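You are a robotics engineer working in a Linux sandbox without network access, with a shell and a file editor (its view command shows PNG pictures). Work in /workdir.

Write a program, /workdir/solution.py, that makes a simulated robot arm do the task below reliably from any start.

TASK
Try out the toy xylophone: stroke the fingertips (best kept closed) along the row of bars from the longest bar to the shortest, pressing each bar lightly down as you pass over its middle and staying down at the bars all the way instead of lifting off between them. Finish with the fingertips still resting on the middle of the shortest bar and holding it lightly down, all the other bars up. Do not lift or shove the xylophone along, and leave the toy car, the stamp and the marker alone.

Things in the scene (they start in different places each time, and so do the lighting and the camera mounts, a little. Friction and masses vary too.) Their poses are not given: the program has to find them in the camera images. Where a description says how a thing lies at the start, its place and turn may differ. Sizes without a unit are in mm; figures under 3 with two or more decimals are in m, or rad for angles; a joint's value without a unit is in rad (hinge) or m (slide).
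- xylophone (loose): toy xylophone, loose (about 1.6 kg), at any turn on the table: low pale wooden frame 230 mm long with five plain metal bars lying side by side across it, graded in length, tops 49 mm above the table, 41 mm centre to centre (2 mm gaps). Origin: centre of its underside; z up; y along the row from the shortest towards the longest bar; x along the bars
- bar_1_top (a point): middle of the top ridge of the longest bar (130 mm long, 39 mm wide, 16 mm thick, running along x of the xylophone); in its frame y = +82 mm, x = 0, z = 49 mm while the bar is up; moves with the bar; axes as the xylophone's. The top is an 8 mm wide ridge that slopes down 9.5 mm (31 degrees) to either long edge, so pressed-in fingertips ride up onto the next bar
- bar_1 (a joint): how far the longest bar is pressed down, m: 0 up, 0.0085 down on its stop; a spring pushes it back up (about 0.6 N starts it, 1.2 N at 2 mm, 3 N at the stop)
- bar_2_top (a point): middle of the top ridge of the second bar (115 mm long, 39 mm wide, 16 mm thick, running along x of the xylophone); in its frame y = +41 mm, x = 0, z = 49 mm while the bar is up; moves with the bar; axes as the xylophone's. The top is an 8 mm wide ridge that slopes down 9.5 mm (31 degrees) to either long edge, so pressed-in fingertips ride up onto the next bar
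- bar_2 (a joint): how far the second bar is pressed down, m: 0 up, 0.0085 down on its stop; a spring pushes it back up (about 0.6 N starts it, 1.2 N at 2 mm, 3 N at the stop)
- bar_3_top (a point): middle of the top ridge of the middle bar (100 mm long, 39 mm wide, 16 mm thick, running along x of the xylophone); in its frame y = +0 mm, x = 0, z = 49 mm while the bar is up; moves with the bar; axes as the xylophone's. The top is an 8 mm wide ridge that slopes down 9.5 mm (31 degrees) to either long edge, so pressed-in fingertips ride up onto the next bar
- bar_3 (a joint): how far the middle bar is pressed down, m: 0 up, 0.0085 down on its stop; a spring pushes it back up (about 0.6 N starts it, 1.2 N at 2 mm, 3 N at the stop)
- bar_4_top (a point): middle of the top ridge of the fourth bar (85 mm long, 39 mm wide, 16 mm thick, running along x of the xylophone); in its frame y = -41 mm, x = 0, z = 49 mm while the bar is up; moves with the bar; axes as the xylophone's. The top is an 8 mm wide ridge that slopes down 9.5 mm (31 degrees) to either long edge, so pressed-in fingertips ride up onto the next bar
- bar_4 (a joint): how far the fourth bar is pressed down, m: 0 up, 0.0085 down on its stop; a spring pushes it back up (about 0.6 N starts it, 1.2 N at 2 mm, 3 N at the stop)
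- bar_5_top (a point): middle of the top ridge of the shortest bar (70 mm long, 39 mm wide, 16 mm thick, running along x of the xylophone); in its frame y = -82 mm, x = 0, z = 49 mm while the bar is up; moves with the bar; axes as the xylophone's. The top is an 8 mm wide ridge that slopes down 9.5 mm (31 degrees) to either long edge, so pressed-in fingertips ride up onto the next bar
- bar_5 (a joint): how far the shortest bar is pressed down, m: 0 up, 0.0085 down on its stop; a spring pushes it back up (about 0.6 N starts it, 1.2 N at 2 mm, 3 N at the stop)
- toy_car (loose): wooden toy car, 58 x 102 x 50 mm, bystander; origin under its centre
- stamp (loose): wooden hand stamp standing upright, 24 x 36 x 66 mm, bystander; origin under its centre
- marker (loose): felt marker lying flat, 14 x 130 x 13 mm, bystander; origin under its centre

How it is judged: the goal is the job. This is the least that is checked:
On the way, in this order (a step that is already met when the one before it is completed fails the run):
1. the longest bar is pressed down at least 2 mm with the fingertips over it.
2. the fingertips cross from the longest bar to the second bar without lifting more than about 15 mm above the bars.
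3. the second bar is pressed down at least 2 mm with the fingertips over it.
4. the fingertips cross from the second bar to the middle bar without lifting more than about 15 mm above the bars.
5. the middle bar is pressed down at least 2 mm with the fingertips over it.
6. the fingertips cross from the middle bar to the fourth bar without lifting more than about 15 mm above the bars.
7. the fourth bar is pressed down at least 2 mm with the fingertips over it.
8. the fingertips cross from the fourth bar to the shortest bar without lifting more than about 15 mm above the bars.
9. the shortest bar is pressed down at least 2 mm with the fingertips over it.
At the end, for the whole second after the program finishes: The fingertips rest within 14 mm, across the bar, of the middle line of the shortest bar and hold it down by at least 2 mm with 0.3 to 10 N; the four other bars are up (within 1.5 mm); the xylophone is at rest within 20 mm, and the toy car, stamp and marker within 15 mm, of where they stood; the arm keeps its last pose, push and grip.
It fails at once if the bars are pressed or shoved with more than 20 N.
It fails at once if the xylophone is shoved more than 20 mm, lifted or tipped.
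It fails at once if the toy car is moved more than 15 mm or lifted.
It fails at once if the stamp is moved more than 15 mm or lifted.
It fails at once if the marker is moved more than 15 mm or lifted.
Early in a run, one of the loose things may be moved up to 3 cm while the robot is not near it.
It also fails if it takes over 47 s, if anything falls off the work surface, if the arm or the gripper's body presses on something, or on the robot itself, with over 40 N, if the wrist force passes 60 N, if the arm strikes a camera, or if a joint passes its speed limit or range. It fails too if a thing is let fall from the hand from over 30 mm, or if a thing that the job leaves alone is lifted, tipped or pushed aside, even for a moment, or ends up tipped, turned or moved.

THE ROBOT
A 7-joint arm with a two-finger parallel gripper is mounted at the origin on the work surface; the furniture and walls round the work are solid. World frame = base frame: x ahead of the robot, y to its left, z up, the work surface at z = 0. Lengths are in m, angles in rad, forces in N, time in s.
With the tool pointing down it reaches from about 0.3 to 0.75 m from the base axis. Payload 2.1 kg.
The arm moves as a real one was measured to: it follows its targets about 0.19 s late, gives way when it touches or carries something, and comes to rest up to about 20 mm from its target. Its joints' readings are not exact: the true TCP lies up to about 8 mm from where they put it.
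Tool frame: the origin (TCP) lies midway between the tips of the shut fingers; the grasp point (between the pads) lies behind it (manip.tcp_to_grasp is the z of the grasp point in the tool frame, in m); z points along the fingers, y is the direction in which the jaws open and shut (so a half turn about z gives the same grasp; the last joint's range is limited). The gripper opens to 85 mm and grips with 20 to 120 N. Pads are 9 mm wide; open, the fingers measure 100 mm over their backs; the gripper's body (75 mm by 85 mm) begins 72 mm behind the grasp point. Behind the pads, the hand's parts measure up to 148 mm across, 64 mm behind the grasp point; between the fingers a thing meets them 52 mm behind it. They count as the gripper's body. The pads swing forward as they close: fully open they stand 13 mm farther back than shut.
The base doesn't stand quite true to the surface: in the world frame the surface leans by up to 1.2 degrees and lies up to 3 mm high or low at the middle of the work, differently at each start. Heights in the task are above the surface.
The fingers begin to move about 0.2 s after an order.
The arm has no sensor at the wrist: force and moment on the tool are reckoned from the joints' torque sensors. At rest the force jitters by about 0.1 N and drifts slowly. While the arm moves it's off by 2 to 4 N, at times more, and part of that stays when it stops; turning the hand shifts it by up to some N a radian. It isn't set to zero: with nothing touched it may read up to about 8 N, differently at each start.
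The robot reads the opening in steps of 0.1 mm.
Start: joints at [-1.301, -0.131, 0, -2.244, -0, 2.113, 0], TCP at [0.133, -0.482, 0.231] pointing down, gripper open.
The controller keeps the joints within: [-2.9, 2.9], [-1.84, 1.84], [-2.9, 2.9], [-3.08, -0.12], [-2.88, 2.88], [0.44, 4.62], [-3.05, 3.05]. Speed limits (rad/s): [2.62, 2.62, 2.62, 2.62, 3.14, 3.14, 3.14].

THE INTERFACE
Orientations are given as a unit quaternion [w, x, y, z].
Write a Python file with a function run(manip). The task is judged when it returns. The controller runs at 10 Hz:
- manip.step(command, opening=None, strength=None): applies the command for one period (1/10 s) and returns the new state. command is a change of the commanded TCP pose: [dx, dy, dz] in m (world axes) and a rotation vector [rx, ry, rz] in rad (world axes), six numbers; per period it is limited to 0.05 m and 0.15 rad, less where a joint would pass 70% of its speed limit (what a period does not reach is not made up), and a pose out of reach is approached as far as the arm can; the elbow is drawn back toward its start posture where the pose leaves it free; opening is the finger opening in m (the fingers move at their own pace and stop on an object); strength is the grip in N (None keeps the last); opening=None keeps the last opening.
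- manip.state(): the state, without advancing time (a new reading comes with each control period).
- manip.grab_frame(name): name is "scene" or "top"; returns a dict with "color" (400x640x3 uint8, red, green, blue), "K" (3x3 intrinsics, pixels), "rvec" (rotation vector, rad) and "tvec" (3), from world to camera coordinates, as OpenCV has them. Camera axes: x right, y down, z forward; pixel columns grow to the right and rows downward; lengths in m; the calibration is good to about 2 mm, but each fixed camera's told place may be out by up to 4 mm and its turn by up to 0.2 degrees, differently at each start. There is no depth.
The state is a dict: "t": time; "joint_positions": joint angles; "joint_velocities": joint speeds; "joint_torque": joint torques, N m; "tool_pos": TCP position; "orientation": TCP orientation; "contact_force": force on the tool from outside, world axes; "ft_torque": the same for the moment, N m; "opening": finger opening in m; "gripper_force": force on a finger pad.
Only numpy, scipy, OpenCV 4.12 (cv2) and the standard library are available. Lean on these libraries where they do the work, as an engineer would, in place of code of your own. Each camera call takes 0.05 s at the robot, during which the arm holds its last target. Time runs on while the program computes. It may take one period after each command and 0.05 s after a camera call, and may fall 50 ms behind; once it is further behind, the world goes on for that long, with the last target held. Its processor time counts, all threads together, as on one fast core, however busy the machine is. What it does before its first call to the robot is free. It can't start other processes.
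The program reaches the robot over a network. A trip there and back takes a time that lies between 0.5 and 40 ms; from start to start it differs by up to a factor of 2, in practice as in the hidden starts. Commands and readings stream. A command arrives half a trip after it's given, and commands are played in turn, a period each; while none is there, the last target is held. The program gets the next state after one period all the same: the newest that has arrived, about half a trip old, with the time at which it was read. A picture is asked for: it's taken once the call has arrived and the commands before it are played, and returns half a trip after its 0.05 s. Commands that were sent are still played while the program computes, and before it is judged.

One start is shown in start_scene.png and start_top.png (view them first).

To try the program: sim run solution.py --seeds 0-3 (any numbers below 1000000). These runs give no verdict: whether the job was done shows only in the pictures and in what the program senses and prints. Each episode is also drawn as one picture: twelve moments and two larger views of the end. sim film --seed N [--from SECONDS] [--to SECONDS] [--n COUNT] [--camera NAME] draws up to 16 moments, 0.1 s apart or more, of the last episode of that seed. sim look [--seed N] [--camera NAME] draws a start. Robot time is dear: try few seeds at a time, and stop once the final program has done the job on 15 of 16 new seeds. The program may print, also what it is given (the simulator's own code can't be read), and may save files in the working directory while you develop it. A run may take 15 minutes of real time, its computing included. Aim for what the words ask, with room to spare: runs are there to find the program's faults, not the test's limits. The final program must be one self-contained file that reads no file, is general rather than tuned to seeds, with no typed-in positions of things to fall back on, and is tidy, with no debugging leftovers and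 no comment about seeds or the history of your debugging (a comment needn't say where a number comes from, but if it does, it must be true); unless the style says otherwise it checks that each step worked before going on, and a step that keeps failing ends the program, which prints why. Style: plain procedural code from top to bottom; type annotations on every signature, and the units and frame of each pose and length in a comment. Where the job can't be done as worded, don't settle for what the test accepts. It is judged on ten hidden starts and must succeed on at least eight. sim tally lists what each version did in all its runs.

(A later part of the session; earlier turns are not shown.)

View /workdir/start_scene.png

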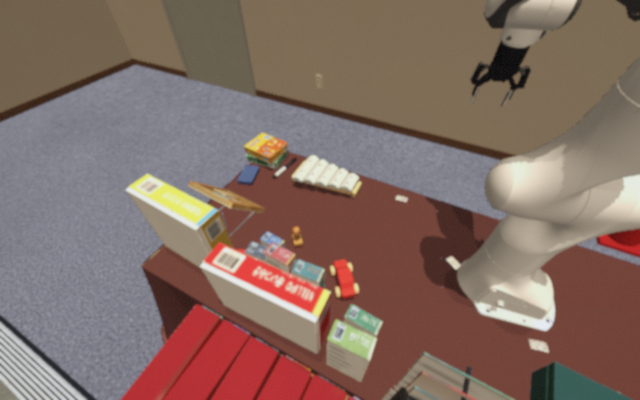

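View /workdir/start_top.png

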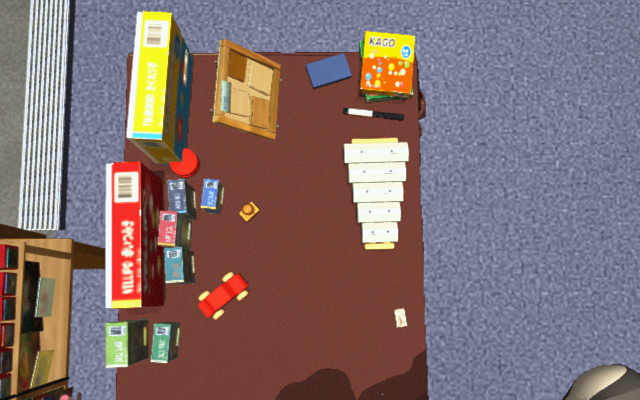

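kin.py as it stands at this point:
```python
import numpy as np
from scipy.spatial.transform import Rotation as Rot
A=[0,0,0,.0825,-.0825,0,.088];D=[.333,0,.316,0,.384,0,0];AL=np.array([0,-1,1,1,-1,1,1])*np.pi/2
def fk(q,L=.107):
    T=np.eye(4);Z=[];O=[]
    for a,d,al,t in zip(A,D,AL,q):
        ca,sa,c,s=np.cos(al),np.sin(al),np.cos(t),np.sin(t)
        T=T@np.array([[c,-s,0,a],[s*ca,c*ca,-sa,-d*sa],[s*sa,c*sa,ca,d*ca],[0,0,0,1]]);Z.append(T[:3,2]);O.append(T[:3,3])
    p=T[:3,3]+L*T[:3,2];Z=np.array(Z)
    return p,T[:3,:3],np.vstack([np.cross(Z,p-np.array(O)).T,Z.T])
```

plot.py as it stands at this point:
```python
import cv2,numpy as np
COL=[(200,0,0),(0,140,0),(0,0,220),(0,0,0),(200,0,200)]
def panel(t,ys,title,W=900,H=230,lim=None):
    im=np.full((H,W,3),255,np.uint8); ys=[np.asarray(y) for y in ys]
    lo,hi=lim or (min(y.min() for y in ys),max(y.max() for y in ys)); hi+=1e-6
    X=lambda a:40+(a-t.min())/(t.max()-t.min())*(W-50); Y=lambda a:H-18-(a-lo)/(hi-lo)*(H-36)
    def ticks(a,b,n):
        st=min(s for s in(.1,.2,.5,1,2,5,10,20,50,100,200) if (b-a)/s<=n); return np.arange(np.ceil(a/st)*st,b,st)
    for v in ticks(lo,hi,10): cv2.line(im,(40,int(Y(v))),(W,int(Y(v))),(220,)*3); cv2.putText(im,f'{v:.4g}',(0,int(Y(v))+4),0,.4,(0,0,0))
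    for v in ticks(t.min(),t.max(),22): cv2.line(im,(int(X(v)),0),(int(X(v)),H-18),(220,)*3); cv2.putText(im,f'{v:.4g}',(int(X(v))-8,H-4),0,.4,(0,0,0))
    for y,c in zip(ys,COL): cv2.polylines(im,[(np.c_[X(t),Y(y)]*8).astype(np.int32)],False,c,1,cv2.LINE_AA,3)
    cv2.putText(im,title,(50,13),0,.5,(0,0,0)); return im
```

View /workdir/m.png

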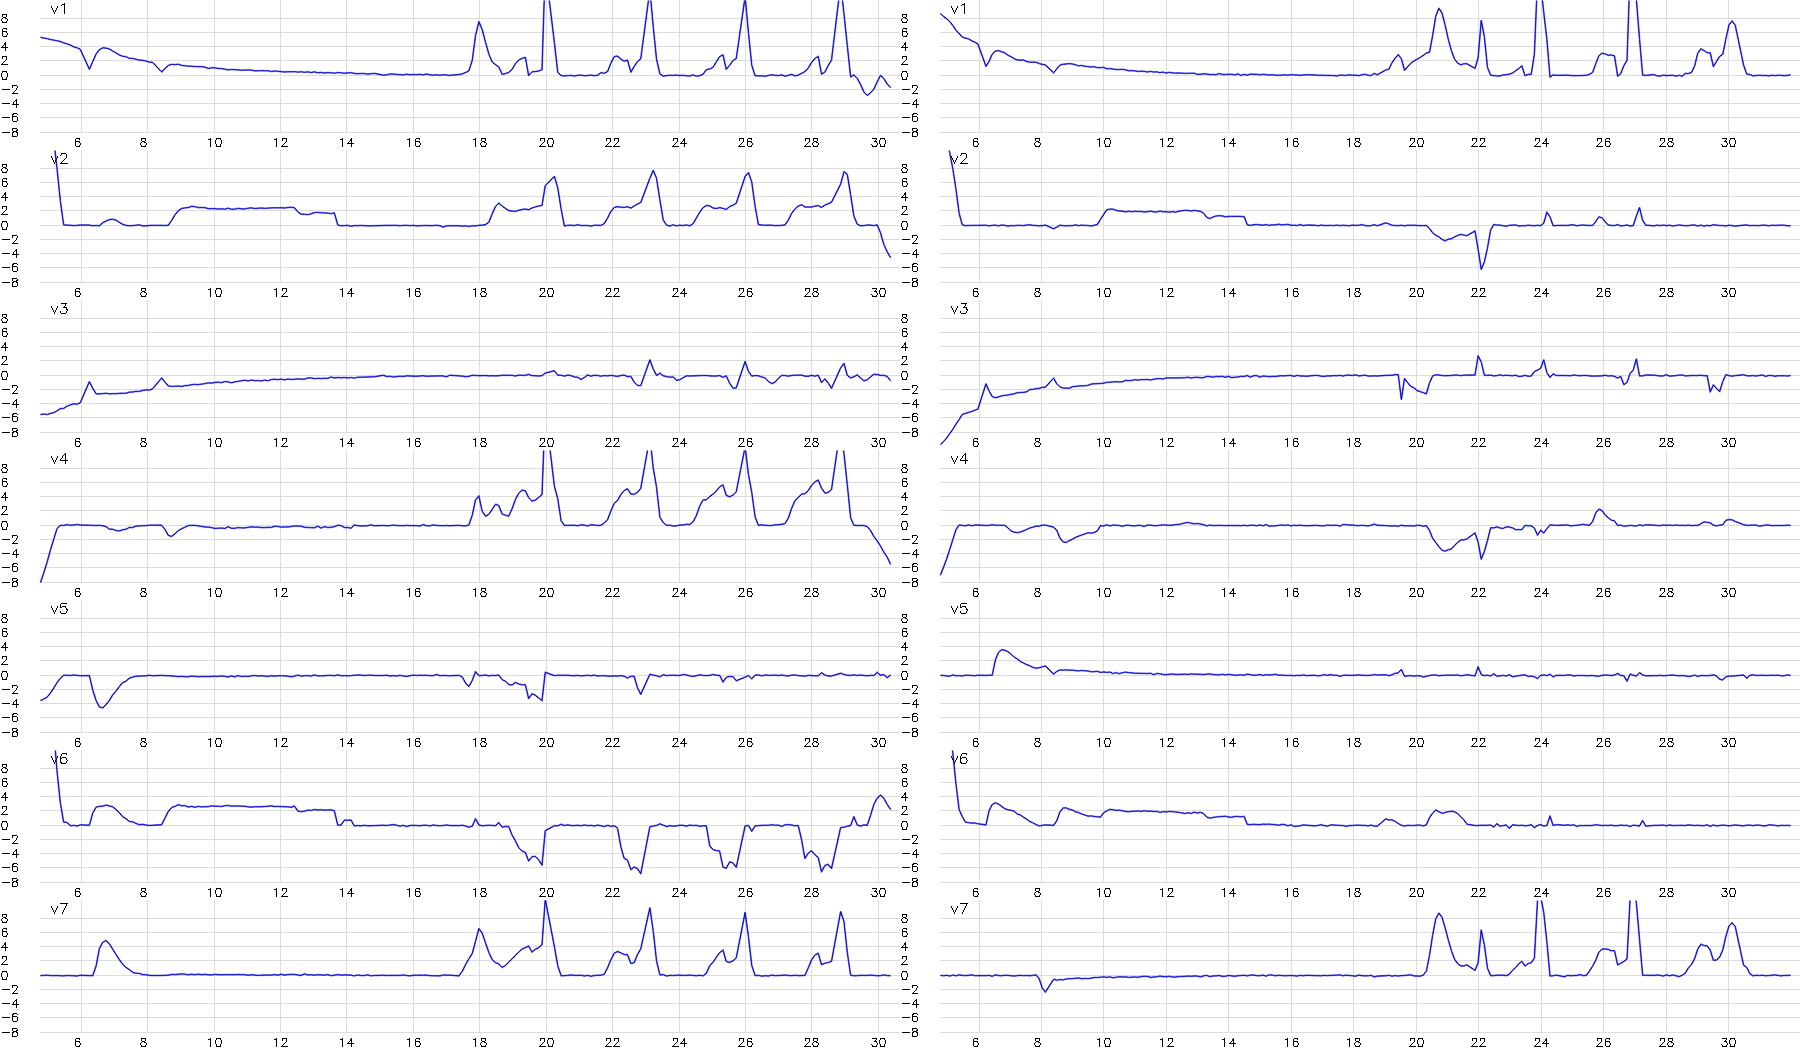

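```bash
cd /workdir; cat > ident.py <<'E'
import pickle,time,numpy as np
from scipy.spatial.transform import Rotation as Rot
def run(m):
    log=[]; s=m.state(); cmd=s['tool_pos'].copy(); Rc=Rot.from_quat(s['orientation'],scalar_first=True)
    def go(p,R,n,smooth=False):
        nonlocal cmd,Rc
        p0=cmd.copy();R0=Rc;rv=(R*R0.inv()).as_rotvec()
        for i in range(n):
            u=(i+1)/n; u=u*u*(3-2*u) if smooth else u
            pn=p0+(p-p0)*u;Rn=Rot.from_rotvec(rv*u)*R0
            s=m.step(np.r_[pn-cmd,(Rn*Rc.inv()).as_rotvec()],opening=0); cmd,Rc=pn,Rn; log.append((cmd,Rc.as_quat(),s))
    R=Rot.from_euler('xz',[np.pi,0]); c=np.array([.54,-.08,.13]); rng=np.random.default_rng(1)
    go(c,R,35,True); go(c,R,10)
    for k in range(19):
        p=c+rng.uniform(-1,1,3)*[.03,.04,.02]; go(p,Rot.from_rotvec(rng.uniform(-.07,.07,3))*R,20)
    pickle.dump(log,open(f'data/i_{time.time_ns()}.pkl','wb'))
E
sim run ident.py --seeds 2-3
cat > fit.py <<'E'
import pickle,glob
from kin import *;from plot import *
from scipy.optimize import least_squares
np.set_printoptions(precision=3,suppress=True,linewidth=200)
L=.107+.19143
Kq=np.diag([40,30,50,25,35,25,10.]);Bq=np.diag([4,6,5,5,3,2,1.]);Kx=np.diag([400,400,400,15,15,15.]);Bx=np.diag([37,37,37,2,2,2.])
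cols=[]
for p in sorted(glob.glob('data/i_*')):
    log=pickle.load(open(p,'rb'))[60:]
    T=[];V=[]
    for k in range(2,len(log)):
        s=log[k][2];q=s['joint_positions'];v=s['joint_velocities'];P,R,J=fk(q,L);Jf=fk(q)[2]
        c=log[k-1][0]*.7+.3*log[k][0]
        e=np.r_[c-P,(Rot.from_quat(log[k-1][1])*Rot.from_matrix(R).inv()).as_rotvec()*.7+.3*(Rot.from_quat(log[k][1])*Rot.from_matrix(R).inv()).as_rotvec()]
        dq=np.linalg.pinv(J)@e
        T.append((Jf.T@Kx@Jf+Kq)@dq-(Jf.T@Bx@Jf+Bq)@v);V.append(v)
    T=np.array(T);V=np.array(V)
    for i in range(7):
        a=T[V[:,i]>.006,i];b=T[V[:,i]<-.006,i]
        if len(a) and len(b):print(i+1,'f',round((np.median(a)-np.median(b))/2,2),'bias',round((np.median(a)+np.median(b))/2,2),a.std().round(2),b.std().round(2))
    t=np.arange(len(T))*.1
    cols.append(np.vstack([panel(t,[T[:,i],V[:,i]*20],f'j{i+1}',H=170) for i in range(7)]))
cv2.imwrite('m.png',np.hstack(cols))
E
python3 fit.py
```

View /workdir/m.png

```text
seed 2: ran (43.83 s)
  peaks (forces smoothed over 0.04 s; joint_speed as a share of its limit): {'wrist_N': 0.47, 'joint_speed': 0.14}
seed 3: ran (43.82 s)
  peaks (forces smoothed over 0.04 s; joint_speed as a share of its limit): {'wrist_N': 0.46, 'joint_speed': 0.14}
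seed 2 drawn, picture: /workdir/pics/film_8_2.png
seed 3 drawn, picture: /workdir/pics/film_8_3.png
2 run
1 f 0.92 bias 0.43 0.43 0.3
2 f 1.16 bias -0.83 0.13 0.14
3 f 0.85 bias 0.66 0.18 0.45
4 f 1.03 bias 0.77 0.18 0.18
5 f 0.91 bias -0.03 0.08 0.14
6 f 0.67 bias 0.11 0.03 0.04
7 f 0.42 bias -0.0 0.03 0.03
1 f 0.84 bias 0.48 0.39 0.26
2 f 1.14 bias -0.84 0.12 0.13
3 f 0.78 bias 0.68 0.18 0.42
4 f 0.97 bias 0.77 0.14 0.15
5 f 0.88 bias -0.02 0.07 0.12
6 f 0.65 bias 0.11 0.02 0.03
7 f 0.4 bias -0.0 0.03 0.02
```

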